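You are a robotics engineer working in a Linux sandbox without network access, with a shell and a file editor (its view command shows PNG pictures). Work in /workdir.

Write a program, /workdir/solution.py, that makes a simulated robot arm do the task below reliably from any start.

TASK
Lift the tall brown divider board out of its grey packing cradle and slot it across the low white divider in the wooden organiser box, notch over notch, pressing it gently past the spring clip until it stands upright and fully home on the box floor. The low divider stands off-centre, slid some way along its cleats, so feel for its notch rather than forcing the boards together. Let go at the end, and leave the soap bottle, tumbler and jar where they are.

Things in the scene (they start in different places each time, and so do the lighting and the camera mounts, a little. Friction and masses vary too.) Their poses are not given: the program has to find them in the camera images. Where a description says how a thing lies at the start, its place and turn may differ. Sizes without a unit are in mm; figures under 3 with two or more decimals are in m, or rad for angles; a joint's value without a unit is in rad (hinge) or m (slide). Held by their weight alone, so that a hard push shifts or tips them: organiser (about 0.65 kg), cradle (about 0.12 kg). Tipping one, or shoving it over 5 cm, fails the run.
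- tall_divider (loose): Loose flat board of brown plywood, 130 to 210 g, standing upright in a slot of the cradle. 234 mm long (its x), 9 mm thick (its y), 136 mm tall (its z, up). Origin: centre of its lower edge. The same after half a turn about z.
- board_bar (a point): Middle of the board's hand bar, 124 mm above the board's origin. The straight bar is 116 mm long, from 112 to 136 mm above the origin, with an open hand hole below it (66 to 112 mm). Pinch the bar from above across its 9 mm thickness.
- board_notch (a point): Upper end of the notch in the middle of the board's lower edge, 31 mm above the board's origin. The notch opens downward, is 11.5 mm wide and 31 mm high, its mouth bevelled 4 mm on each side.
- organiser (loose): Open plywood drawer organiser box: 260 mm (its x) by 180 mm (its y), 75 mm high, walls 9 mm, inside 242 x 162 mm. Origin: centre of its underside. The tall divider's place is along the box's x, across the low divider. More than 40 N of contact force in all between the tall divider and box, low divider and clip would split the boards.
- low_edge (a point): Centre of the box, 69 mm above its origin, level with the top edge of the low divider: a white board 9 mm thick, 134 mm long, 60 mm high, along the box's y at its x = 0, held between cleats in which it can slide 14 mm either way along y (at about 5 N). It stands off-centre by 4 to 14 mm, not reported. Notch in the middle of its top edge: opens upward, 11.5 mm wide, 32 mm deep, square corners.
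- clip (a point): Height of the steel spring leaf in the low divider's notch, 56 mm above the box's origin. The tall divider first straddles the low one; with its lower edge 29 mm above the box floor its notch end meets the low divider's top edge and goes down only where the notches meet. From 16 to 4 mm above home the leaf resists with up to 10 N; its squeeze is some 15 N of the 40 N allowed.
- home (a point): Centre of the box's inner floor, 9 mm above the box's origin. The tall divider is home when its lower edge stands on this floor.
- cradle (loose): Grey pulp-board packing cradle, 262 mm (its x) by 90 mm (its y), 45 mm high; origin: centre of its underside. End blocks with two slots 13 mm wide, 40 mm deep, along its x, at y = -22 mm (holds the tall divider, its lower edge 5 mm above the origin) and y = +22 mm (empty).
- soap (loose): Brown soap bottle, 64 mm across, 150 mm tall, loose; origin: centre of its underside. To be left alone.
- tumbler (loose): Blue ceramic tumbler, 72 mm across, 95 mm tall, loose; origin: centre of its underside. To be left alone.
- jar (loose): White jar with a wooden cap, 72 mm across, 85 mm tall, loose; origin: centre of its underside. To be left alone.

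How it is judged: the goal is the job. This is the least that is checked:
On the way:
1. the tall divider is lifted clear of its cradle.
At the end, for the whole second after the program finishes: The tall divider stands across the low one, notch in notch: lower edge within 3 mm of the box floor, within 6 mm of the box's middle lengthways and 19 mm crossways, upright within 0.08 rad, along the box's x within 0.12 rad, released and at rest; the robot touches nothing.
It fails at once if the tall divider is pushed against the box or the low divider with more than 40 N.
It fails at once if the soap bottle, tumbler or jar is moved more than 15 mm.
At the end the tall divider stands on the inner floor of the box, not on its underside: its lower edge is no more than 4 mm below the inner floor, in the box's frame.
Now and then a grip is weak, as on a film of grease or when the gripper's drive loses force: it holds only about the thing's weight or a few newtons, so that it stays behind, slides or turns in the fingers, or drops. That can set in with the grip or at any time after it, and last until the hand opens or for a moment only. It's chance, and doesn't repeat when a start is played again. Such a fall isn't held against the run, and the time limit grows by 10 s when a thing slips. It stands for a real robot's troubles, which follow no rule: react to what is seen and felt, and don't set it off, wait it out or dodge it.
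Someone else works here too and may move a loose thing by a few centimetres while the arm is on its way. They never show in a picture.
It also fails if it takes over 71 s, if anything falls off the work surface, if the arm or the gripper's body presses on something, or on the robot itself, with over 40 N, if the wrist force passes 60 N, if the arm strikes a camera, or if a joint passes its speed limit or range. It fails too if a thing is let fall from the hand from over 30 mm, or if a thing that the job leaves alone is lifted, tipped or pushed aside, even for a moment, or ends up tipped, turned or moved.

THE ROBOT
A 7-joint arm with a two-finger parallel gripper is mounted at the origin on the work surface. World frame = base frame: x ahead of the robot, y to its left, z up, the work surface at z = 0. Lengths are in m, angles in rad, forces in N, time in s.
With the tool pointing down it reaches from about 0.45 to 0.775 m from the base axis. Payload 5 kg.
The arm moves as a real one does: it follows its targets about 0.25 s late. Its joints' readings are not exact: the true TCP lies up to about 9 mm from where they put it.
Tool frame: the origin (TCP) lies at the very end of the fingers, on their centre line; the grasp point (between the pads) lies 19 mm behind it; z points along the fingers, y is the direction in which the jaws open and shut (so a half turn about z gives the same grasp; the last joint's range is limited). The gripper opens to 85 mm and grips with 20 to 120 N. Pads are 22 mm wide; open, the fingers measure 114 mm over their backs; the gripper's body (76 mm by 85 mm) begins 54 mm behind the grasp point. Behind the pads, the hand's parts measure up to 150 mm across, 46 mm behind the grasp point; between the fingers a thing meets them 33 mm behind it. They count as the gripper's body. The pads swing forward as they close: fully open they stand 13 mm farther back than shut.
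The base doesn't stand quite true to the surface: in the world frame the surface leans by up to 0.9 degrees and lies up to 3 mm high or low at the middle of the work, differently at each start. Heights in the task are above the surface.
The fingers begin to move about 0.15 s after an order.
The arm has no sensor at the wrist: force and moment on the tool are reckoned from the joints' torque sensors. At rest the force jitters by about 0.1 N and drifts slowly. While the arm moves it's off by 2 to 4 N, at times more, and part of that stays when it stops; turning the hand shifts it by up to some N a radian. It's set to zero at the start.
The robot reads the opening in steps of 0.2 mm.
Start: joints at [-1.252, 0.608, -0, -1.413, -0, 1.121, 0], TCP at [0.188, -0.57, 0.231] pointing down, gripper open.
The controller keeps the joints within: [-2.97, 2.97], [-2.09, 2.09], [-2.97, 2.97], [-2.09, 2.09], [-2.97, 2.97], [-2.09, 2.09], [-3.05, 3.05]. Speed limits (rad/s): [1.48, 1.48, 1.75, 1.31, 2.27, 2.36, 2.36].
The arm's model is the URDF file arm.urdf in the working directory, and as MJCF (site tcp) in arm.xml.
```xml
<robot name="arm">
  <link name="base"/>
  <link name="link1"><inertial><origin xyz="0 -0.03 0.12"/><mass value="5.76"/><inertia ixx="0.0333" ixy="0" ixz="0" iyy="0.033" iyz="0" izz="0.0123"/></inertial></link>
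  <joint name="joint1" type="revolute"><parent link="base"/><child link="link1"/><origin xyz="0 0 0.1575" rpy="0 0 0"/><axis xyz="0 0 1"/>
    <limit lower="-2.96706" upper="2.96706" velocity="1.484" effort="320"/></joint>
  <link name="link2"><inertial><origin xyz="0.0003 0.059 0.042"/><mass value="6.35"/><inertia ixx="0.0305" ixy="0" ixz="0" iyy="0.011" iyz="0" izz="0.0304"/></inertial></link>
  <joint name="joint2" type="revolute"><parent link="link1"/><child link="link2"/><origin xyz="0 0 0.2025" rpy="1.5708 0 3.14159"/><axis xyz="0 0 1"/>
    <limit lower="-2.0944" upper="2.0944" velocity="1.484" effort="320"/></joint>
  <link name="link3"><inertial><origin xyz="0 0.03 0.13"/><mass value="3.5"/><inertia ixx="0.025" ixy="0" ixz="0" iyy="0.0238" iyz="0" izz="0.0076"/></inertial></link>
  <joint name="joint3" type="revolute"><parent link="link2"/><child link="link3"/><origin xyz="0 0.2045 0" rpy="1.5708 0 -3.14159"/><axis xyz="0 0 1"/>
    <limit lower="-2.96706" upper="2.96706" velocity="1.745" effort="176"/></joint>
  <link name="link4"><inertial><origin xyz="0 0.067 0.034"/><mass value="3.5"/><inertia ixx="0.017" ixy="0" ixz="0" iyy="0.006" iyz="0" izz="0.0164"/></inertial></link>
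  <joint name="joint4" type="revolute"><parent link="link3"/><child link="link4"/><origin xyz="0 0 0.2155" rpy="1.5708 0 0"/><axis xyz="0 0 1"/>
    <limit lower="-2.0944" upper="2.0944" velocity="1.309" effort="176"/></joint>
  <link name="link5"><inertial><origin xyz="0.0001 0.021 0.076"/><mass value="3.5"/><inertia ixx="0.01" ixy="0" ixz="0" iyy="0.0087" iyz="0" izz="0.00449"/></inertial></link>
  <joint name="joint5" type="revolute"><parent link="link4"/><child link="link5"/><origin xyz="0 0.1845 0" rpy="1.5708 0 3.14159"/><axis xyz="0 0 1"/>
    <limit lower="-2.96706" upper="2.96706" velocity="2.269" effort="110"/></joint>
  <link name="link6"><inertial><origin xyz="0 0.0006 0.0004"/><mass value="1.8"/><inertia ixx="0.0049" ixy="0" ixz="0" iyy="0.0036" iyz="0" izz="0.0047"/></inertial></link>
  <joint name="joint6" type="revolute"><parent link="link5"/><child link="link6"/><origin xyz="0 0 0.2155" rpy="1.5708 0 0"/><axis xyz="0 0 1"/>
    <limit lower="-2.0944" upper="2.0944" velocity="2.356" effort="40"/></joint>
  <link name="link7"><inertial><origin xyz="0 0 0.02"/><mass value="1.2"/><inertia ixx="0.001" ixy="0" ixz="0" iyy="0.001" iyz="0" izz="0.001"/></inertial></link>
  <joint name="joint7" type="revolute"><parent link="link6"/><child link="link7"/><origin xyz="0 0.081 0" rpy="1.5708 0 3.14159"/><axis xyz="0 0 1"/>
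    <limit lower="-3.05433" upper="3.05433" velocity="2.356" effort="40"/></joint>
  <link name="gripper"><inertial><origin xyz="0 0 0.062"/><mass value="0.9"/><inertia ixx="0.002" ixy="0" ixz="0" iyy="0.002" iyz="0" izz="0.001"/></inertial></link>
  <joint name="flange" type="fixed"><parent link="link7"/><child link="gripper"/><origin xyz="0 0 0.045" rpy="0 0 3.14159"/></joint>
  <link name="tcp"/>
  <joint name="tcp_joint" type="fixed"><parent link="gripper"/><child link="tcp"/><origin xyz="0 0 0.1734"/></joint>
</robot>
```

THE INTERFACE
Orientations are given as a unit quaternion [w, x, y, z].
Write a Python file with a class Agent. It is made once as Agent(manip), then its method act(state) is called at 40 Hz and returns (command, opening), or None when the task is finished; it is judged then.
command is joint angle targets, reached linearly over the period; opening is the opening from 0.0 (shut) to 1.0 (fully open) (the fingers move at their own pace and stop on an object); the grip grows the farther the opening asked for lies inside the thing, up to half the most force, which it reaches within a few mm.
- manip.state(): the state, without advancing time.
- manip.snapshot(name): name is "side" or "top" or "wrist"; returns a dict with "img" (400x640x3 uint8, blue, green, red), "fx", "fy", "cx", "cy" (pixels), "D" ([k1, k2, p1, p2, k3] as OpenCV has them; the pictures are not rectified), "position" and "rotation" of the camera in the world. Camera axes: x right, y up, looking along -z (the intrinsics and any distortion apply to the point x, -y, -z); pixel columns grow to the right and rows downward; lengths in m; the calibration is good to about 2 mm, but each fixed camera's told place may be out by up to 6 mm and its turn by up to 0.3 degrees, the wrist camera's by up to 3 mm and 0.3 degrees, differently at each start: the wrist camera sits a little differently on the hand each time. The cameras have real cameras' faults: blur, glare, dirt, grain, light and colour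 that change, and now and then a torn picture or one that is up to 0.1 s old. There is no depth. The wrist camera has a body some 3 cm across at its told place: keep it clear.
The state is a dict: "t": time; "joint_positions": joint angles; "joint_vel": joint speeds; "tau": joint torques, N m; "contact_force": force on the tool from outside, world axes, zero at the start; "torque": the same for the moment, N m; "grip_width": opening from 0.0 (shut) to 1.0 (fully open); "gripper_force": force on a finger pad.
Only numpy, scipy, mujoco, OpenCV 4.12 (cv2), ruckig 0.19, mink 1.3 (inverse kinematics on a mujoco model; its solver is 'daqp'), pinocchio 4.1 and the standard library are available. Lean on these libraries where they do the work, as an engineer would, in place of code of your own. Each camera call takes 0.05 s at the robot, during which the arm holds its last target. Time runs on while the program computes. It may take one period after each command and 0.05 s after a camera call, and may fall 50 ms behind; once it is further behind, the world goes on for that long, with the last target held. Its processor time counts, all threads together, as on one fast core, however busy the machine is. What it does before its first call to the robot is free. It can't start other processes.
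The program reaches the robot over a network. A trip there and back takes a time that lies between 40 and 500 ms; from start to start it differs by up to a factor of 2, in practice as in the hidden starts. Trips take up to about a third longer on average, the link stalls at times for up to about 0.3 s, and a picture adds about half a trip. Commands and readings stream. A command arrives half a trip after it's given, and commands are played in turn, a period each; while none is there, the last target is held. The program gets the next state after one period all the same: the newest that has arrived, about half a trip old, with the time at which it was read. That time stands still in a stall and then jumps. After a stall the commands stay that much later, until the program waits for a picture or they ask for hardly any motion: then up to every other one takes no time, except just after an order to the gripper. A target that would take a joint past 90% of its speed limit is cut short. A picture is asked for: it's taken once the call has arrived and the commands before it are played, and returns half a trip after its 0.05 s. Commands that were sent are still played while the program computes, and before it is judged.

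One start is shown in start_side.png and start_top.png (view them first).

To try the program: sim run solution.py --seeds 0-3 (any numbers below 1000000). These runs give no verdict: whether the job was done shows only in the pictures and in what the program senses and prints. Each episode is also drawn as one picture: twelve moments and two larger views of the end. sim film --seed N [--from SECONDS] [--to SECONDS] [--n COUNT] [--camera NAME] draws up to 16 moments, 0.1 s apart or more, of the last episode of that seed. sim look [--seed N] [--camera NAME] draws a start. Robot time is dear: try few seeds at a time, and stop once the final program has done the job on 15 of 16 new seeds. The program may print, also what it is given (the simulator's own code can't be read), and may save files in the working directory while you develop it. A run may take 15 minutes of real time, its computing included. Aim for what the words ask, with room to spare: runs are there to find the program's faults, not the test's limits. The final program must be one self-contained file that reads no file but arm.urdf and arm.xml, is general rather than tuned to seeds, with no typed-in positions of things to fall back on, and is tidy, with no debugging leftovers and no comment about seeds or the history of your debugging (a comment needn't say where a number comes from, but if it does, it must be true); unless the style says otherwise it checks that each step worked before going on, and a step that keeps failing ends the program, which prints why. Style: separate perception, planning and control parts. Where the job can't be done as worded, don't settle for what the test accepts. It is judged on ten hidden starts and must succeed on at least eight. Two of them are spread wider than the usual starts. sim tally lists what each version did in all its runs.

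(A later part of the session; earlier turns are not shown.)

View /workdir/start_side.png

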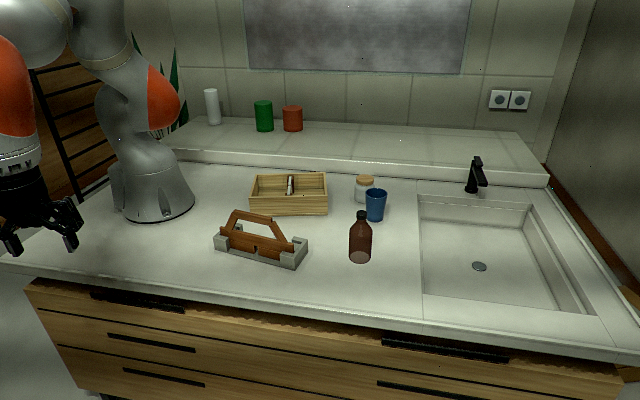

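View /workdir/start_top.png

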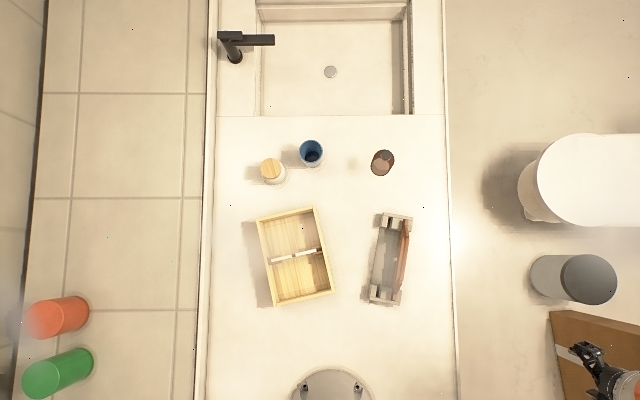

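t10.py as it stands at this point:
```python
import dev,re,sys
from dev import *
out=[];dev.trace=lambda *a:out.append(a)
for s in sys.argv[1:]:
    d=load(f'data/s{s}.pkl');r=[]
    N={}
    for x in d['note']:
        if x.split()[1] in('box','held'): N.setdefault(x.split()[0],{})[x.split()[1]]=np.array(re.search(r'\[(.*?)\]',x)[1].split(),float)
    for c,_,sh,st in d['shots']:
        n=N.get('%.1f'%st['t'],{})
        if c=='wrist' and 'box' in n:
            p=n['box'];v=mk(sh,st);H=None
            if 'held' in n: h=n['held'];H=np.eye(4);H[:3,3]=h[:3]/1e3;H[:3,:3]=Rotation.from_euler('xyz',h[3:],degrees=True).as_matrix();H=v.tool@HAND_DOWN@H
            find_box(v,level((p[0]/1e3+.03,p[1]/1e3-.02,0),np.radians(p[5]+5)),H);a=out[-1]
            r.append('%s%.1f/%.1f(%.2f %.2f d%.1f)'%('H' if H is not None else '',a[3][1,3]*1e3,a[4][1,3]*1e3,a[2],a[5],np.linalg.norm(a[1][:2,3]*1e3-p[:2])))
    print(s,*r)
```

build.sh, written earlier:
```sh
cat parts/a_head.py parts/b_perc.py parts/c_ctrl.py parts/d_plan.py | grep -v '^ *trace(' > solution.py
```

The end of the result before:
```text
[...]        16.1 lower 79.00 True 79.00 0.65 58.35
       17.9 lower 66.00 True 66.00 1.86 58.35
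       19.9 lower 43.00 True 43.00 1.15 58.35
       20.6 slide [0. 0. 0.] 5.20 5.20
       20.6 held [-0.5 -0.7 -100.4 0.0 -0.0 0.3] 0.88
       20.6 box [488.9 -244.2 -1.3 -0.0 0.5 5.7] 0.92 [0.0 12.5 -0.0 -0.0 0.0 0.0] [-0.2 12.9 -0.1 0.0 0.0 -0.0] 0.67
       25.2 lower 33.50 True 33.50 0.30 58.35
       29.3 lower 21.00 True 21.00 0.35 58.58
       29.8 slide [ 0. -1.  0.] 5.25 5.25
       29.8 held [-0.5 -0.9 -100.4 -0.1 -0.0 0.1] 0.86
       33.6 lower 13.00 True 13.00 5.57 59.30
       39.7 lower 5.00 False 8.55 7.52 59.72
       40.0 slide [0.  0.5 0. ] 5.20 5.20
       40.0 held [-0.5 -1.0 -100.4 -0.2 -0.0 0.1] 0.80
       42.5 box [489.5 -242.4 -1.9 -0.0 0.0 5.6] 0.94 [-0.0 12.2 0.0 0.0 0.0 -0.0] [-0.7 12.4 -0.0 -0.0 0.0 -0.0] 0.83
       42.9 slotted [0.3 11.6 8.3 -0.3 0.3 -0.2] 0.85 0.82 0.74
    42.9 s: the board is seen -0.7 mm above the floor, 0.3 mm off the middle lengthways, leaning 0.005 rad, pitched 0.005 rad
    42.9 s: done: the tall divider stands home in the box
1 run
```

```bash
cd /workdir; sed -i 's/np.array(\[0.5 \* MM, 1 \* MM, 0.2 \* MM, 1e-3/np.array([0.5 * MM, 0.15 * MM, 0.2 * MM, 1e-3/' parts/b_perc.py; python t10.py 1 5 6 8 9 14 17 210 208 | sed 's/([^)]*)//g'; sh build.sh; awk 'length>120{print FILENAME":"FNR}' solution.py; sim run solution.py --seeds 300-307 | sed 's/(forces smoothed.*limit)//' | grep -v -e drawn -e printed
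```

```text
1 11.5/11.6 H11.3/11.3 H11.5/11.6 11.5/11.5
5 13.0/13.1 H12.7/12.8 H13.0/13.1 13.0/13.0
6 12.7/12.9 H12.8/12.8 H13.3/13.4 13.2/13.2
8 5.5/5.7 H5.8/5.7 H6.0/6.0 H6.0/6.0 5.7/5.9
9 11.3/11.4 H11.7/11.7 H11.5/11.6 H11.5/11.5 11.7/11.8
14 11.3/11.2 H11.2/11.2 H11.0/11.0 11.5/11.4
17 13.2/13.4 12.5/12.6
210 12.5/12.4 H12.5/12.6 H12.3/12.3 H12.5/12.6 12.2/12.3
208 7.0/6.8 H6.3/6.3 H6.5/6.5 H6.5/6.5 H6.2/6.3 6.5/6.5
seed 300: ran (42.64 s, 1.74 s of it while the program computed)
  peaks : {'wrist_N': 9.59, 'joint_speed': 0.72}; upsets: ['organiser was moved 15 mm at 14.4 s']
    41.2 s: the board is seen 0.5 mm above the floor, 1.7 mm off the middle lengthways, leaning 0.010 rad, pitched 0.001 rad
    41.2 s: done: the tall divider stands home in the box
seed 301: ran (39.49 s, 1.58 s of it while the program computed)
  peaks : {'wrist_N': 7.2, 'joint_speed': 0.67}; upsets: ['organiser was moved 23 mm at 1.8 s']
    38.0 s: the board is seen -0.5 mm above the floor, -0.3 mm off the middle lengthways, leaning 0.002 rad, pitched 0.007 rad
    38.0 s: done: the tall divider stands home in the box
seed 302: ran (40.78 s, 1.59 s of it while the program computed)
  peaks : {'wrist_N': 14.63, 'joint_speed': 0.73}; upsets: ['organiser was moved 35 mm at 2.2 s']
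    39.3 s: the board is seen -0.5 mm above the floor, 0.5 mm off the middle lengthways, leaning 0.004 rad, pitched 0.009 rad
    39.3 s: done: the tall divider stands home in the box
seed 303: ran (38.62 s, 1.62 s of it while the program computed)
  peaks : {'wrist_N': 9.17, 'joint_speed': 0.73}
    37.2 s: the board is seen -0.5 mm above the floor, -0.8 mm off the middle lengthways, leaning 0.005 rad, pitched 0.003 rad
    37.2 s: done: the tall divider stands home in the box
seed 304: ran (39.58 s, 1.52 s of it while the program computed)
  peaks : {'wrist_N': 9.24, 'joint_speed': 0.73}
    38.1 s: the board is seen -2.0 mm above the floor, -1.1 mm off the middle lengthways, leaning 0.005 rad, pitched 0.008 rad
    38.1 s: done: the tall divider stands home in the box
seed 305: ran (42.88 s, 1.49 s of it while the program computed)
  peaks : {'wrist_N': 11.26, 'joint_speed': 0.72}; upsets: ['organiser was moved 32 mm at 1.8 s']
    41.4 s: the board is seen 0.0 mm above the floor, -1.1 mm off the middle lengthways, leaning 0.008 rad, pitched 0.000 rad
    41.4 s: done: the tall divider stands home in the box
seed 306: ran (39.3 s, 1.52 s of it while the program computed)
  peaks : {'wrist_N': 8.69, 'joint_speed': 0.71}; upsets: ['organiser was moved 31 mm at 1.6 s']
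    37.9 s: the board is seen -1.4 mm above the floor, 0.9 mm off the middle lengthways, leaning 0.006 rad, pitched 0.006 rad
    37.9 s: done: the tall divider stands home in the box
seed 307: ran (40.55 s, 1.58 s of it while the program computed)
  peaks : {'wrist_N': 9.83, 'joint_speed': 0.74}
    39.1 s: the board is seen -0.3 mm above the floor, -1.2 mm off the middle lengthways, leaning 0.010 rad, pitched 0.001 rad
    39.1 s: done: the tall divider stands home in the box
8 run
```

```bash
cd /workdir; sim run solution.py --seeds 308-315 | sed 's/(forces smoothed.*limit)//' | grep -v -e drawn -e printed; python -c "
import cv2,glob
f=[sorted(glob.glob(f'pics/film_*_{s}.png'))[-1] for s in range(300,316)]
im=[]
for s,x in zip(range(300,316),f):
    a=cv2.imread(x);w=a[675:,:600][20:340,130:470];t=cv2.resize(a[450:675,900:][55:175,90:210],(240,240),interpolation=cv2.INTER_CUBIC);b=cv2.hconcat([cv2.resize(w,(255,240)),t]);cv2.putText(b,str(s),(3,18),0,.6,(0,0,255),2);im.append(b)
cv2.imwrite('z.png',cv2.vconcat([cv2.hconcat(im[i:i+4]) for i in range(0,16,4)]))"; sim tally | tail -12
```

View /workdir/z.png

```bash
cd /workdir; sed -n '/-- control$/,$p' solution.py
```

```text
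seed 308: ran (42.82 s, 1.56 s of it while the program computed)
  peaks : {'wrist_N': 9.65, 'joint_speed': 0.72}; upsets: ['organiser was moved 21 mm at 1.9 s']
    41.4 s: the board is seen 0.6 mm above the floor, -1.3 mm off the middle lengthways, leaning 0.001 rad, pitched 0.005 rad
    41.4 s: done: the tall divider stands home in the box
seed 309: ran (39.54 s, 1.62 s of it while the program computed)
  peaks : {'wrist_N': 12.19, 'joint_speed': 0.74}
    38.1 s: the board is seen -0.9 mm above the floor, -1.8 mm off the middle lengthways, leaning 0.011 rad, pitched 0.009 rad
    38.1 s: done: the tall divider stands home in the box
seed 310: ran (53.84 s, 1.88 s of it while the program computed)
  peaks : {'wrist_N': 13.33, 'joint_speed': 0.74}
    11.6 s: the grip is weak; setting the board back to grip it again
    52.4 s: the board is seen -0.8 mm above the floor, -4.0 mm off the middle lengthways, leaning 0.009 rad, pitched 0.013 rad
    52.4 s: done: the tall divider stands home in the box
seed 311: ran (38.17 s, 1.6 s of it while the program computed)
  peaks : {'wrist_N': 12.58, 'joint_speed': 0.74}
    36.7 s: the board is seen -2.0 mm above the floor, -2.6 mm off the middle lengthways, leaning 0.019 rad, pitched 0.005 rad
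    36.7 s: done: the tall divider stands home in the box
seed 312: ran (42.94 s, 1.78 s of it while the program computed)
  peaks : {'wrist_N': 11.28, 'joint_speed': 0.74}; upsets: ['organiser was moved 31 mm at 14.0 s']
    41.5 s: the board is seen 0.4 mm above the floor, 1.1 mm off the middle lengthways, leaning 0.003 rad, pitched 0.004 rad
    41.5 s: done: the tall divider stands home in the box
seed 313: ran (37.04 s, 1.57 s of it while the program computed)
  peaks : {'wrist_N': 9.79, 'joint_speed': 0.74}; upsets: ['organiser was moved 16 mm at 2.1 s']
    35.6 s: the board is seen -0.1 mm above the floor, -0.5 mm off the middle lengthways, leaning 0.007 rad, pitched 0.008 rad
    35.6 s: done: the tall divider stands home in the box
seed 314: ran (39.53 s, 1.76 s of it while the program computed)
  peaks : {'wrist_N': 9.97, 'joint_speed': 0.71}; upsets: ['organiser was moved 18 mm at 12.6 s']
    38.1 s: the board is seen 0.4 mm above the floor, 1.2 mm off the middle lengthways, leaning 0.007 rad, pitched 0.007 rad
    38.1 s: done: the tall divider stands home in the box
seed 315: ran (39.18 s, 1.55 s of it while the program computed)
  peaks : {'wrist_N': 10.99, 'joint_speed': 0.74}
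    37.7 s: the board is seen -2.0 mm above the floor, 0.1 mm off the middle lengthways, leaning 0.015 rad, pitched 0.004 rad
    37.7 s: done: the tall divider stands home in the box
8 run
version 13, probe.py: 1 runs, on seeds 14; peak wrist force 10 N, highest fall 1 mm, largest shift of a thing to be left alone 0 mm
version 14, probe.py: 1 runs, on seeds 15; peak wrist force 14 N, highest fall 60 mm, largest shift of a thing to be left alone 0 mm
version 15, probe.py: 1 runs, on seeds 16; peak wrist force 3 N, highest fall 144 mm, largest shift of a thing to be left alone 0 mm
version 16, probe.py: 1 runs, on seeds 17; peak wrist force 7 N, highest fall 43 mm, largest shift of a thing to be left alone 0 mm
version 17, probe.py: 1 runs, on seeds 17; peak wrist force 3 N, highest fall 51 mm, largest shift of a thing to be left alone 0 mm
version 18, probe.py: 1 runs, on seeds 18; peak wrist force 7 N, highest fall 3 mm, largest shift of a thing to be left alone 0 mm
version 19, probe.py: 4 runs, on seeds 19-22; peak wrist force 14 N, highest fall 0 mm, largest shift of a thing to be left alone 0 mm
version 20, probe.py: 1 runs, on seeds 23; peak wrist force 11 N, highest fall 0 mm, largest shift of a thing to be left alone 0 mm
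version 21, solution.py: 16 runs, on seeds 200-215; peak wrist force 61 N, highest fall 0 mm, largest shift of a thing to be left alone 0 mm
version 22, probe.py: 1 runs, on seeds 208; peak wrist force 17 N, highest fall 0 mm, largest shift of a thing to be left alone 0 mm
version 23, probe.py: 1 runs, on seeds 210; peak wrist force 9 N, highest fall 0 mm, largest shift of a thing to be left alone 0 mm
version 24, solution.py as it stands: 16 runs, on seeds 300-315; peak wrist force 15 N, highest fall 0 mm, largest shift of a thing to be left alone 0 mm
```

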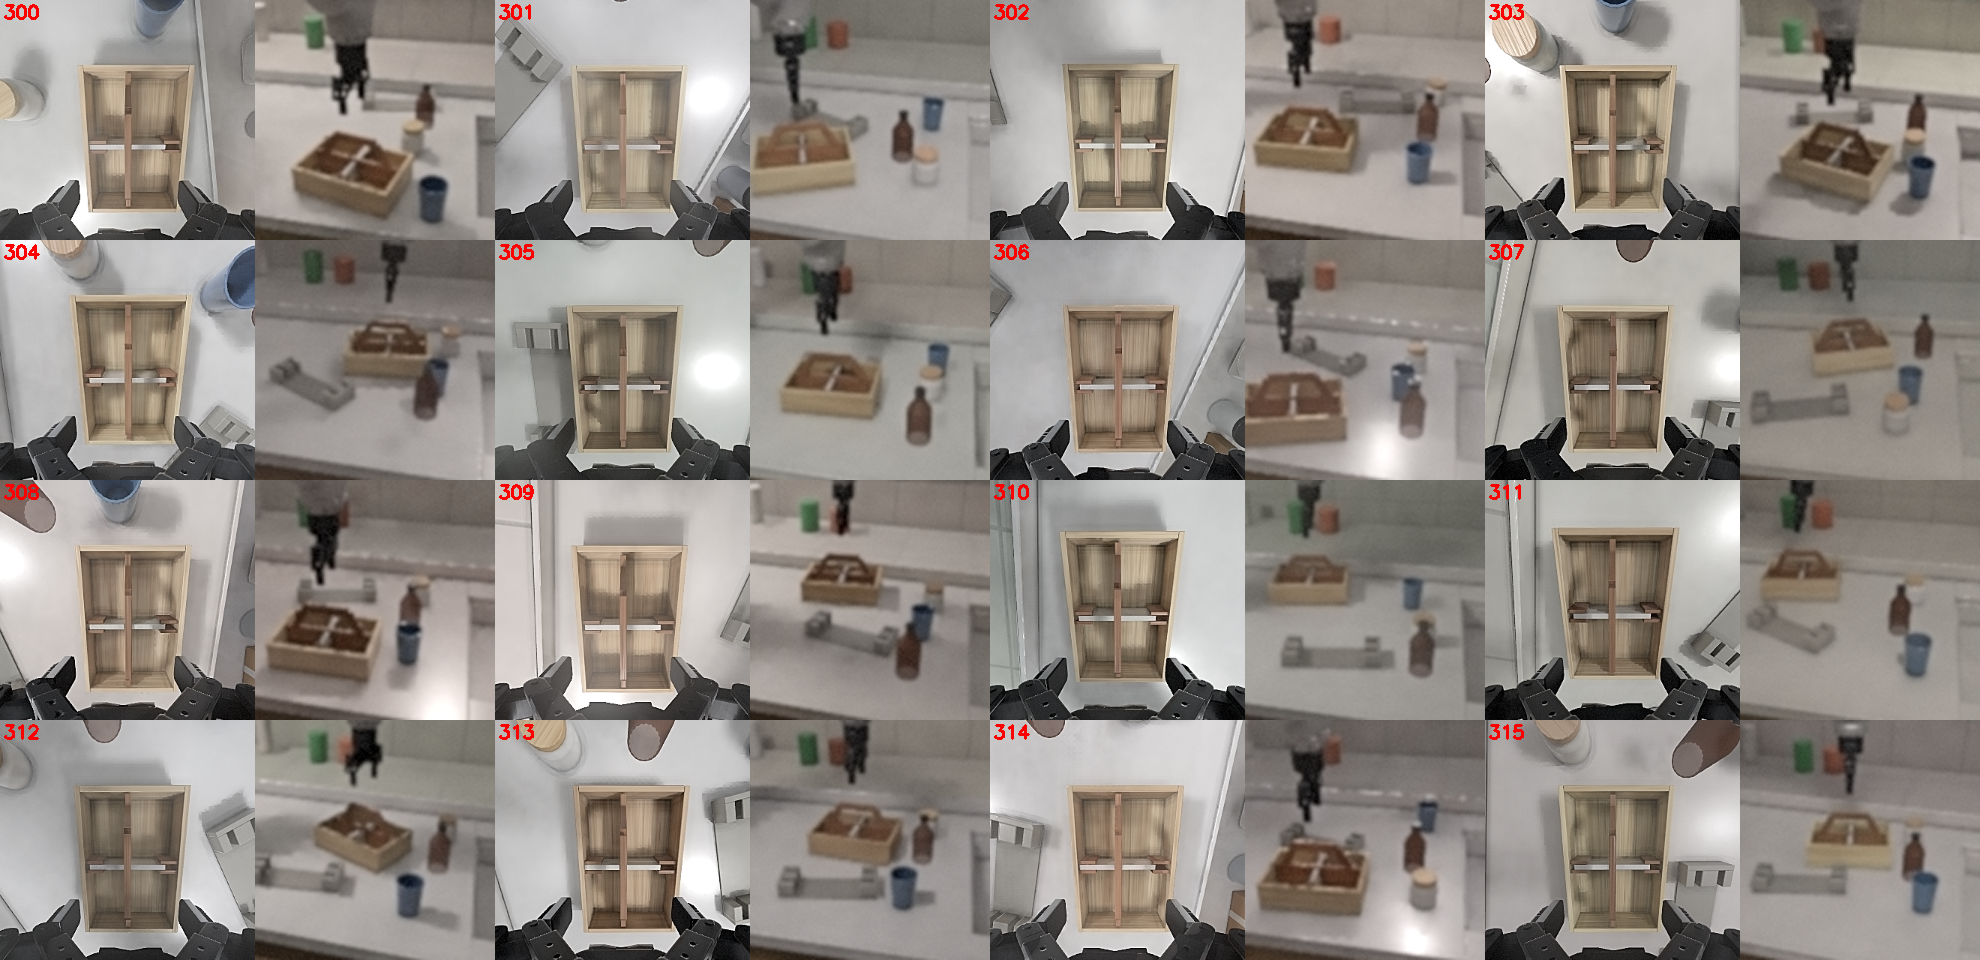

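```text
# -------------------------------------------------------------------------------------- control

FULL_GAP = 85 * MM
FULL_GRIP = 60.0        # newtons on a pad when the fingers are told to shut
FOLLOW_TIME = 0.3       # roughly how long a target takes to show in the readings


class Kinematics:
    """Forward and inverse kinematics of the TCP, with the elbow kept over the arm's plane."""

    def __init__(self):
        model = mujoco.MjModel.from_xml_path("arm.xml")
        self.configuration = mink.Configuration(model)
        self.reach = mink.FrameTask("tcp", "site", position_cost=1.0, orientation_cost=0.5)
        self.elbow = mink.PostureTask(model, cost=[0, 0, 0.1, 0, 0, 0, 0])
        self.elbow.set_target(np.zeros(7))
        self.limits = [mink.ConfigurationLimit(model, min_distance_from_limits=0.02)]
        self.shoulder = self.configuration.data.body("link2").xpos.copy()
        self.wrist = apply(inv(self.forward(np.zeros(7))), self.configuration.data.body("link6").xpos)

    def strain(self, T):
        """How far the wrist would be outside the distances from the shoulder that the elbow spans with ease."""
        distance = np.linalg.norm(apply(T, self.wrist) - self.shoulder)
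        return max(0.45 - distance, distance - 0.78, 0.0)

    def forward(self, joints):
        self.configuration.update(np.array(joints))
        return self.configuration.get_transform_frame_to_world("tcp", "site").as_matrix()

    def inverse(self, T, seed, iterations=2):
        self.configuration.update(np.array(seed))
        self.reach.set_target(mink.SE3.from_matrix(T))
        for _ in range(iterations):
            step = mink.solve_ik(self.configuration, [self.reach, self.elbow], 1.0, "daqp", 1e-5, limits=self.limits)
            self.configuration.integrate_inplace(step, 1.0)
        return self.configuration.q.copy()


def progress(*limits):
    """A jerk-limited rise from 0 to 1, a value per period. Each limit is (distance, speed, acceleration)."""
    request = ruckig.InputParameter(1)
    request.current_position, request.target_position = [0.0], [1.0]
    request.max_velocity = [min(speed / max(distance, 1e-5) for distance, speed, _ in limits)]
    request.max_acceleration = [min(acceleration / max(distance, 1e-5) for distance, _, acceleration in limits)]
    request.max_jerk = [8 * request.max_acceleration[0]]
    trajectory = ruckig.Trajectory(1)
    ruckig.Ruckig(1).calculate(request, trajectory)
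    for t in np.arange(PERIOD, trajectory.duration + PERIOD, PERIOD):
        yield trajectory.at_time(min(t, trajectory.duration))[0][0]


class Arm:
    """Keeps the targets to be sent. Its motions are generators that yield once per control period."""

    def __init__(self, manip):
        self.manip = manip
        self.kinematics = Kinematics()
        self.state = self.joints = self.target = self.tool = self.tool_in_lens = None
        self.opening = 1.0
        self.forces = deque(maxlen=2)

    def update(self, state):
        self.state = state
        self.tool = self.kinematics.forward(state["joint_positions"])
        self.forces.append(state["contact_force"])
        if self.joints is None:
            self.joints, self.target = np.array(state["joint_positions"]), self.tool

    @property
    def force(self):
        return np.mean(self.forces, axis=0)

    @property
    def gap(self):
        return self.state["grip_width"] * FULL_GAP

    def aim(self, T):
        self.joints, self.target = self.kinematics.inverse(T, self.joints), T

    def pause(self, seconds):
        for _ in range(round(seconds / PERIOD)):
            yield

    def swing(self, T):
        """Move to T along a straight line in joint space."""
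        start, end = self.joints, self.kinematics.inverse(T, self.joints, iterations=40)
        for s in progress((np.abs(end - start).max(), 1.1, 2.2)):
            self.joints = start + s * (end - start)
            yield
        self.target = T

    def move(self, T, speed=0.3, acceleration=0.7, until=None):
        """Move the TCP to T in a straight line. Returns False if `until()` cut the move short."""
        start = self.target
        travel, turn = T[:3, 3] - start[:3, 3], turn_of(inv(start) @ T)
        for s in progress((np.linalg.norm(travel), speed, acceleration), (np.linalg.norm(turn), 1.0, 2.0)):
            if until and until():
                return False
            self.aim(pose(s * travel) @ start @ pose(rotvec=s * turn))
            yield
        return True

    def press(self, T, lead, limit, stop):
        """Creep down to T with the target never more than `lead` ahead of the measured TCP.

        That bounds the force of an unexpected contact whatever the network does. The move ends early, with
        the target eased back and False returned, if the upward force passes `limit`, if it climbs as
        steeply as on something solid, if the arm stalls, or if `stop()` holds.
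        """
        start = self.target
        travel = T[:3, 3] - start[:3, 3]
        length = np.linalg.norm(travel)
        direction, asked = travel / max(length, 1e-9), 0.0
        history = deque(maxlen=round(2.0 / PERIOD))
        while True:
            reached, force = (self.tool[:3, 3] - start[:3, 3]) @ direction, self.force[2]
            history.append((reached, force))
            # In the first millimetre the force may climb just to overcome sticking friction.
            solid = force - min((f for s, f in history if s > max(reached - 0.6 * MM, MM)), default=force) > 4.5
            stalled = len(history) == history.maxlen and reached - history[0][0] < 0.15 * MM
            if force > limit or solid or stalled or stop():
                self.aim(pose((reached - 0.15 * MM) * direction) @ start)
                return False
            if asked >= length:
                return True
            asked = min(asked + lead * PERIOD / FOLLOW_TIME, max(asked, reached + lead), length)
            self.aim(pose(asked * direction) @ start)
            yield

    def order_gap(self, gap):
        self.opening = gap / FULL_GAP

    def grip(self, gap):
        """Order an opening and wait until the fingers have stopped."""
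        self.order_gap(gap)
        yield from self.pause(0.3)
        start, recent = self.gap, deque(maxlen=5)
        for _ in range(round(2.0 / PERIOD)):
            recent.append(self.gap)
            there = abs(self.gap - gap) < 2 * MM or (gap < start and self.state["gripper_force"] > 10)
            if there and len(recent) == 5 and np.ptp(recent) < 0.5 * MM:
                return
            yield

    def look(self, camera="wrist", settle=0.5):
        """Take a picture once the arm has settled. The first wrist picture must be taken at rest."""
        yield from self.pause(settle)
        shot = self.manip.snapshot(camera)
        self.update(self.manip.state())
        tool = self.tool
        if camera == "wrist":       # the picture's own pose tells where the hand was; the readings may be older
            lens = pose(shot["position"], Rotation.from_quat(shot["rotation"], scalar_first=True).as_rotvec())
            if self.tool_in_lens is None:
                self.tool_in_lens = inv(lens) @ tool
            tool = lens @ self.tool_in_lens
        return View(shot, tool, placed(tool, hand_solids(self.state["grip_width"])))


# ------------------------------------------------------------------------------------- planning

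HAND_DOWN = pose(rotvec=(np.pi, 0, 0))
LOOKOUT = shift(0.5, 0, 0.4) @ HAND_DOWN    # from here the wrist camera overlooks the work area

# Heights of the board's lower edge above the surface.
CARRY = 170 * MM        # above the soap bottle, the tallest thing
HOVER = 86 * MM         # just above the box's rim
RIM = 75 * MM
MOUTH = 38 * MM         # the board's notch end meets the low divider's top edge
CLIP = 21 * MM          # the spring leaf bears the board
HOME = 9 * MM

# How far the board's height in the hand may be out: after a clean grasp, and once it has slipped.
SURE, UNSURE = 4 * MM, 7 * MM
BOARD_WEIGHT = 1.7      # newtons, about
OPEN_GAP = 60 * MM      # the opening around the bar, narrow enough to spare things beside it


class Setback(Exception):
    """A step didn't work and the hand isn't bearing the board; the job can be taken up again."""


class GiveUp(Exception):
    """The job can't go on."""


def outward(T):
    """The half turn of a symmetric thing whose x points away from the robot."""
    return T if T[:2, 0] @ T[:2, 3] > 0 else T @ HALF_TURN


def tilted_like(surface, T):
    """T's place and heading with the surface's lean."""
    result = surface @ level((0, 0, 0), yaw_of(inv(surface) @ T))
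    result[:3, 3] = T[:3, 3]
    return result


def plan_pinch(kinematics, board, box):
    """The tool in the board's frame: the whole bar between the pads, leaning only as far as reach demands."""
    stations = [T @ shift(z=height) for T in (board, box) for height in (0, CARRY)]
    pinches = [BAR @ pose(rotvec=(0, lean, 0)) @ shift(z=-24 * MM) @ HAND_DOWN
               for lean in sorted(np.arange(-4, 11) * 0.025, key=abs)]
    return min(pinches, key=lambda pinch: max(kinematics.strain(T @ pinch) for T in stations))


class Job:
    """The steps of the job, as generators that yield once per control period."""

    def __init__(self, arm):
        self.arm = arm
        self.box = self.low = self.board = None     # latest poses of box, low divider and standing board
        self.surface = None         # a pose with the surface's lean
        self.surveyed_notch = 0.0   # the notch's offset along the box's y, as seen with an empty hand
        self.pinch = self.hold = None
        self.doubt = SURE
        self.slipping = False
        self.squeeze = 0.0          # the pad force just after gripping
        self.zero = 0.0             # the upward force reading with the board hanging free

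    def run(self):
        try:
            yield from self.survey()
            slotted, floor_touches = None, 0
            for _ in range(4):
                try:
                    if slotted is None:
                        yield from self.pick()
                        yield from self.carry()
                        yield from self.straddle()
                    else:
                        yield from self.retake(slotted)
                    yield from self.seat()
                    floor_touches += 1
                except Setback as setback:
                    self.say(setback)
                slotted = yield from self.let_go_and_look()
                if slotted is not None and self.is_home(slotted):
                    self.say("done: the tall divider stands home in the box")
                    return
                if floor_touches == 2:
                    raise GiveUp("the floor is felt, but the board doesn't look home")
                if slotted is None and not (yield from self.visit_cradle()):
                    raise GiveUp("the board stands neither in the notch nor in the cradle, so I can't pinch its bar")
            raise GiveUp("too many setbacks")
        except GiveUp as reason:
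            self.say(f"stopped: {reason}")

    def say(self, message):
        print(f"{self.arm.state['t']:.1f} s: {message}")

    # Finding the things

    def see(self, find):
        """What `find` makes of a wrist picture, or None. After a poor one the camera shifts, for dirt and glare."""
        arm = self.arm
        for aside in (0, 12 * MM, -24 * MM):
            yield from arm.move(arm.target @ shift(y=aside), speed=0.1)
            found = find((yield from arm.look()))
            if found is not None:
                return found
        return None

    def survey(self):
        """Find the box and the board roughly from overhead, then exactly from close by."""
        arm = self.arm
        yield from arm.look(settle=0)       # at rest, to learn where the wrist camera sits on the hand
        for camera in ("top", "wrist"):
            if camera == "wrist":
                yield from arm.swing(LOOKOUT)
            view = yield from arm.look(camera, settle=0.5 if camera == "wrist" else 0)
            self.box = self.box if self.low is not None else spot_box(view)
            self.board = None if self.box is None else spot_board(view, self.box)
            if self.board is None:
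                continue
            if self.low is None:
                yield from arm.swing(outward(self.box) @ shift(-15 * MM, 0, 230 * MM) @ HAND_DOWN)
                if not (yield from self.inspect_box()):
                    continue
                self.surface = self.box
            if (yield from self.visit_cradle()):
                return
        raise GiveUp("can't find the box and the board")

    def inspect_box(self):
        found = yield from self.see(lambda view: find_box(view, outward(self.box)))
        if found:
            self.box, self.low = found
            self.surveyed_notch = (inv(self.box) @ self.low)[1, 3]
        return bool(found)

    def visit_cradle(self):
        """Hover over the cradle and find the board in it."""
        self.pinch = plan_pinch(self.arm.kinematics, outward(self.board), self.box)
        yield from self.arm.move(outward(self.board) @ shift(z=110 * MM) @ self.pinch)
        board = yield from self.see(lambda view: find_packed_board(view, self.board))
        if board is not None:
            self.board = tilted_like(self.surface, outward(board))
        return board is not None

    # Taking the board

    def pick(self):
        """Pinch the bar and raise the board a little; grip it afresh if it doesn't follow properly."""
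        arm = self.arm
        self.pinch = plan_pinch(arm.kinematics, self.board, self.box)
        for tries_left in (2, 1, 0):
            yield from self.reach_for_bar()
            yield from self.close_on_bar(SURE)
            pinched = arm.target
            yield from arm.move(shift(z=12 * MM) @ pinched, speed=0.1)
            view = yield from arm.look(settle=0.35)
            slid = self.lost() or self.hold.has_slid(view, self.weak())
            if not slid and not (self.weak() and tries_left):
                return
            self.say("the grip is weak; setting the board back to grip it again")
            # Slowly, for the board may have sunk in the fingers and meet the cradle early.
            yield from arm.press(shift(z=2 * MM) @ pinched, 0.8 * MM, arm.force[2] + 8, self.lost)
            yield from arm.grip(OPEN_GAP)
        raise GiveUp("the board keeps slipping from the fingers")

    def descend_to_bar(self, aside=0.0):
        arm, goal = self.arm, self.board @ self.pinch @ shift(y=aside)
        arm.order_gap(OPEN_GAP)
        above = arm.target[2, 3] - goal[2, 3]
        if above > 30 * MM:
            yield from arm.move(shift(z=above) @ goal)
        limit = arm.force[2] + 12
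        if not (yield from arm.move(goal, speed=0.12, until=lambda: arm.force[2] > limit)):
            raise Setback("the fingers met something on the way to the bar")

    def reach_for_bar(self):
        """Put the open fingers around the bar, looking again after every move."""
        for _ in range(3):
            yield from self.descend_to_bar()
            board = find_packed_board((yield from self.arm.look()), self.board)
            if board is None:
                continue
            board[2, 3] = (board[2, 3] + self.board[2, 3]) / 2      # from so close its height is seen less well
            self.board = tilted_like(self.surface, outward(board))
            miss = (inv(self.board) @ self.arm.target - self.pinch)[:3, 3]
            if (np.abs(miss) < np.array([3, 2, 4]) * MM).all():
                return
        raise Setback("can't get the fingers around the bar")

    def close_on_bar(self, doubt):
        arm = self.arm
        yield from arm.grip(0)
        if abs(arm.gap - 8.5 * MM) > 2 * MM:
            raise Setback("the fingers missed the bar")
        pinch = self.pinch.copy()       # the pads centre and square the board, but leave it as it was in their plane
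        pinch[[0, 2], 3] = (inv(self.board) @ arm.target)[[0, 2], 3]
        wrist = yield from arm.look(settle=0)
        side = yield from arm.look("side", settle=0)
        self.hold = Hold(wrist, side, inv(pinch))
        self.slipping, self.doubt, self.squeeze = False, doubt, arm.state["gripper_force"]

    def retake(self, slotted):
        """Pinch the board as it stands in the notch, and set it straight."""
        self.say("the board stands in the notch but isn't home; taking it again")
        relative = inv(self.box) @ slotted
        in_plane = pose(relative[:3, 3] * [1, 0, 1], turn_of(relative) * [0, 1, 0])
        self.board = tilted_like(self.surface, self.low) @ in_plane
        yield from self.descend_to_bar(aside=-self.hold.pose[1, 3])     # where the camera saw the pads' middle
        yield from self.arm.pause(0.5)
        self.zero = self.arm.force[2] - BOARD_WEIGHT
        yield from self.close_on_bar(UNSURE)
        yield from self.arm.move(self.tool_for(self.height() + 1 * MM), speed=0.01)

    def lost(self):
        return self.arm.gap < 5 * MM

    def weak(self):
        """Whether the pad force is low, or has changed as it does when the board shifts on the pads."""
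        squeeze = self.arm.state["gripper_force"]
        return squeeze < 0.87 * FULL_GRIP or abs(squeeze - self.squeeze) > 2.5

    def check_hold(self, view):
        """See that the board is still in the fingers, and where."""
        if self.lost():
            raise Setback("the board fell from the fingers")
        slid = self.hold.has_slid(view, self.weak())
        if slid:
            self.say("the board has slid in the fingers")
            side = (yield from self.arm.look("side", settle=0)) if self.height() > RIM - 10 * MM else None
            self.hold.measure(view, side)
        if slid or self.weak():
            self.slipping, self.doubt = True, UNSURE

    # Bringing it to the box

    def tool_for(self, height, aside=0.0):
        """The tool's pose for the board to stand over the notch, with its lower edge at `height`."""
        return tilted_like(self.surface, self.low) @ shift(0, aside, height) @ inv(self.hold.pose)

    def height(self):
        return (inv(self.low) @ self.arm.target @ self.hold.pose)[2, 3]

    def carry(self):
        for goal in (self.board @ shift(z=CARRY) @ inv(self.hold.pose), self.tool_for(CARRY), self.tool_for(HOVER)):
            yield from self.arm.move(goal)
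            if self.lost():
                raise Setback("the board fell from the fingers")

    def raise_to(self, height):
        if self.height() < height - 0.5 * MM:
            yield from self.arm.move(shift(z=height - self.height()) @ self.arm.target, speed=0.1)

    def align(self, height):
        """Bring the board over the notch, no lower than `height`, from a fresh look at both."""
        arm = self.arm
        for _ in range(5):
            view = yield from arm.look()
            yield from self.check_hold(view)
            found = find_box(view, self.box, view.tool @ self.hold.pose)
            if found is None:
                continue
            self.box, self.low = found
            yield from self.raise_to(height)
            goal = self.tool_for(self.height())
            miss = np.linalg.norm((goal - arm.target)[:2, 3])
            yield from arm.move(goal, speed=0.1)
            if miss < 3 * MM:
                return
        raise GiveUp("can't line the board up with the box")

    def lower(self, height, lead, limit):
        """Lower the board to `height`. Returns False if it meets something solid or `limit` newtons first."""
        arm, held = self.arm, self.hold.pose
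        if self.height() <= height:
            return True
        goal = arm.target @ held @ shift(z=height - self.height()) @ inv(held)
        arrived = yield from arm.press(goal, lead, self.zero + limit, self.lost)
        if self.lost():
            raise Setback("the board fell from the fingers")
        return arrived

    def straddle(self):
        """Lower the board between the box's end walls and over the low divider, to just above its notch."""
        for _ in range(3):
            yield from self.align(HOVER - 2 * MM)
            self.zero = self.arm.force[2]
            if ((yield from self.lower(RIM + self.doubt, 6 * MM, 8))
                    and (yield from self.lower(RIM - 9 * MM, 2.5 * MM, 8))
                    and (yield from self.lower(MOUTH + self.doubt + 1 * MM, 5 * MM, 8))):
                yield from self.align(MOUTH + self.doubt)
                return
            self.say("the board catches on the box; raising it")
            yield from self.raise_to(HOVER)
        raise GiveUp("the board won't go into the box")

    # Seating it

    def seat(self):
        """Find the notch and press the board home, gripping it afresh whenever it slips."""
        surveyed = self.surveyed_notch - (inv(self.box) @ self.low)[1, 3]
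        first = [0.0, surveyed] if abs(surveyed) > 2 * MM else [0.0]
        places = iter(first + [side * step * 1.5 * MM for step in (1, 2, 0.5, 3) for side in SIDES])
        for _ in range(5):
            if self.height() > MOUTH - self.doubt:
                yield from self.feel_for_notch(places)
            yield from self.lower(CLIP, (1.0 if self.doubt == SURE else 0.8) * MM, 14)
            yield from self.check_hold((yield from self.arm.look(settle=0.2)))
            if not self.slipping and (yield from self.press_home()):
                return
            yield from self.regrip()
        raise Setback("the board won't go home")

    def feel_for_notch(self, places):
        """Touch down lightly, a little to either side in turn, until the board goes on into the notch."""
        arm, start = self.arm, MOUTH + self.doubt
        for aside in places:
            yield from self.raise_to(start)
            yield from arm.move(self.tool_for(self.height(), aside), speed=0.03)
            yield from arm.pause(0.5 if aside else 0)
            self.zero = arm.force[2]
            if (yield from self.lower(MOUTH - self.doubt - 0.5 * MM, 0.7 * MM, 7)):
                return
            self.say("the board stands on the low divider's edge; trying beside")
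            start = self.height() + 2 * MM
        raise GiveUp("can't feel the notch")

    def press_home(self):
        """Press past the clip, then creep on. Returns whether the floor is felt with the board still firm."""
        past_clip = yield from self.lower(HOME + self.doubt, 0.8 * MM, 14)
        stopped = not past_clip or not (yield from self.lower(HOME - self.doubt, 0.4 * MM, 14))
        yield from self.check_hold((yield from self.arm.look(settle=0.1)))
        return stopped and not self.slipping and self.height() < HOME + self.doubt + 2 * MM

    def regrip(self):
        """Open just enough to let go, so that the board can't topple, and pinch the bar again."""
        arm, hold = self.arm, self.hold
        self.say("gripping the board afresh")
        yield from arm.grip(20 * MM)
        x, z, _ = hold.slide
        yield from arm.move(arm.target @ hold.at_grasp @ shift(x, 0, z) @ inv(hold.at_grasp), speed=0.05)
        yield from arm.pause(0.3)
        self.zero = arm.force[2] - BOARD_WEIGHT
        yield from arm.grip(0)
        if self.lost():
            raise Setback("the fingers missed the bar")
        hold.regripped((yield from arm.look(settle=0.1)))
        self.slipping, self.doubt, self.squeeze = False, UNSURE, arm.state["gripper_force"]

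    # Letting go

    def let_go_and_look(self):
        """Open, withdraw and look at the box from above. Returns the board's pose if it stands in the notch."""
        arm = self.arm
        yield from arm.grip(OPEN_GAP)
        above = tilted_like(self.surface, self.low) @ shift(z=110 * MM) @ self.pinch
        yield from arm.move(shift(z=max(above[2, 3] - arm.target[2, 3], 0)) @ arm.target)
        arm.order_gap(FULL_GAP)
        yield from arm.move(above)
        if not (yield from self.inspect_box()):
            raise GiveUp("can't make out the box; the board may be lying on it")
        for _ in range(2):
            wrist = yield from arm.look(settle=0)
            slotted = find_slotted_board(wrist, (yield from arm.look("side", settle=0)), self.box, self.low)
            if slotted is not None:
                return slotted
        return None

    def is_home(self, board):
        relative = inv(self.box) @ board
        along, lift, (lean, pitch, _) = relative[0, 3], relative[2, 3] - HOME, np.abs(turn_of(relative))
        self.say(f"the board is seen {lift / MM:.1f} mm above the floor, {along / MM:.1f} mm off the middle "
                 f"lengthways, leaning {lean:.3f} rad, pitched {pitch:.3f} rad")
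        return lift < 2 * MM and lift + pitch * 117 * MM < 3 * MM and abs(along) < 5 * MM and lean < 0.06


class Agent:
    def __init__(self, manip):
        self.arm = Arm(manip)
        self.steps = Job(self.arm).run()

    def act(self, state):
        self.arm.update(state)
        for _ in self.steps:
            return self.arm.joints, self.arm.opening
        return None
```

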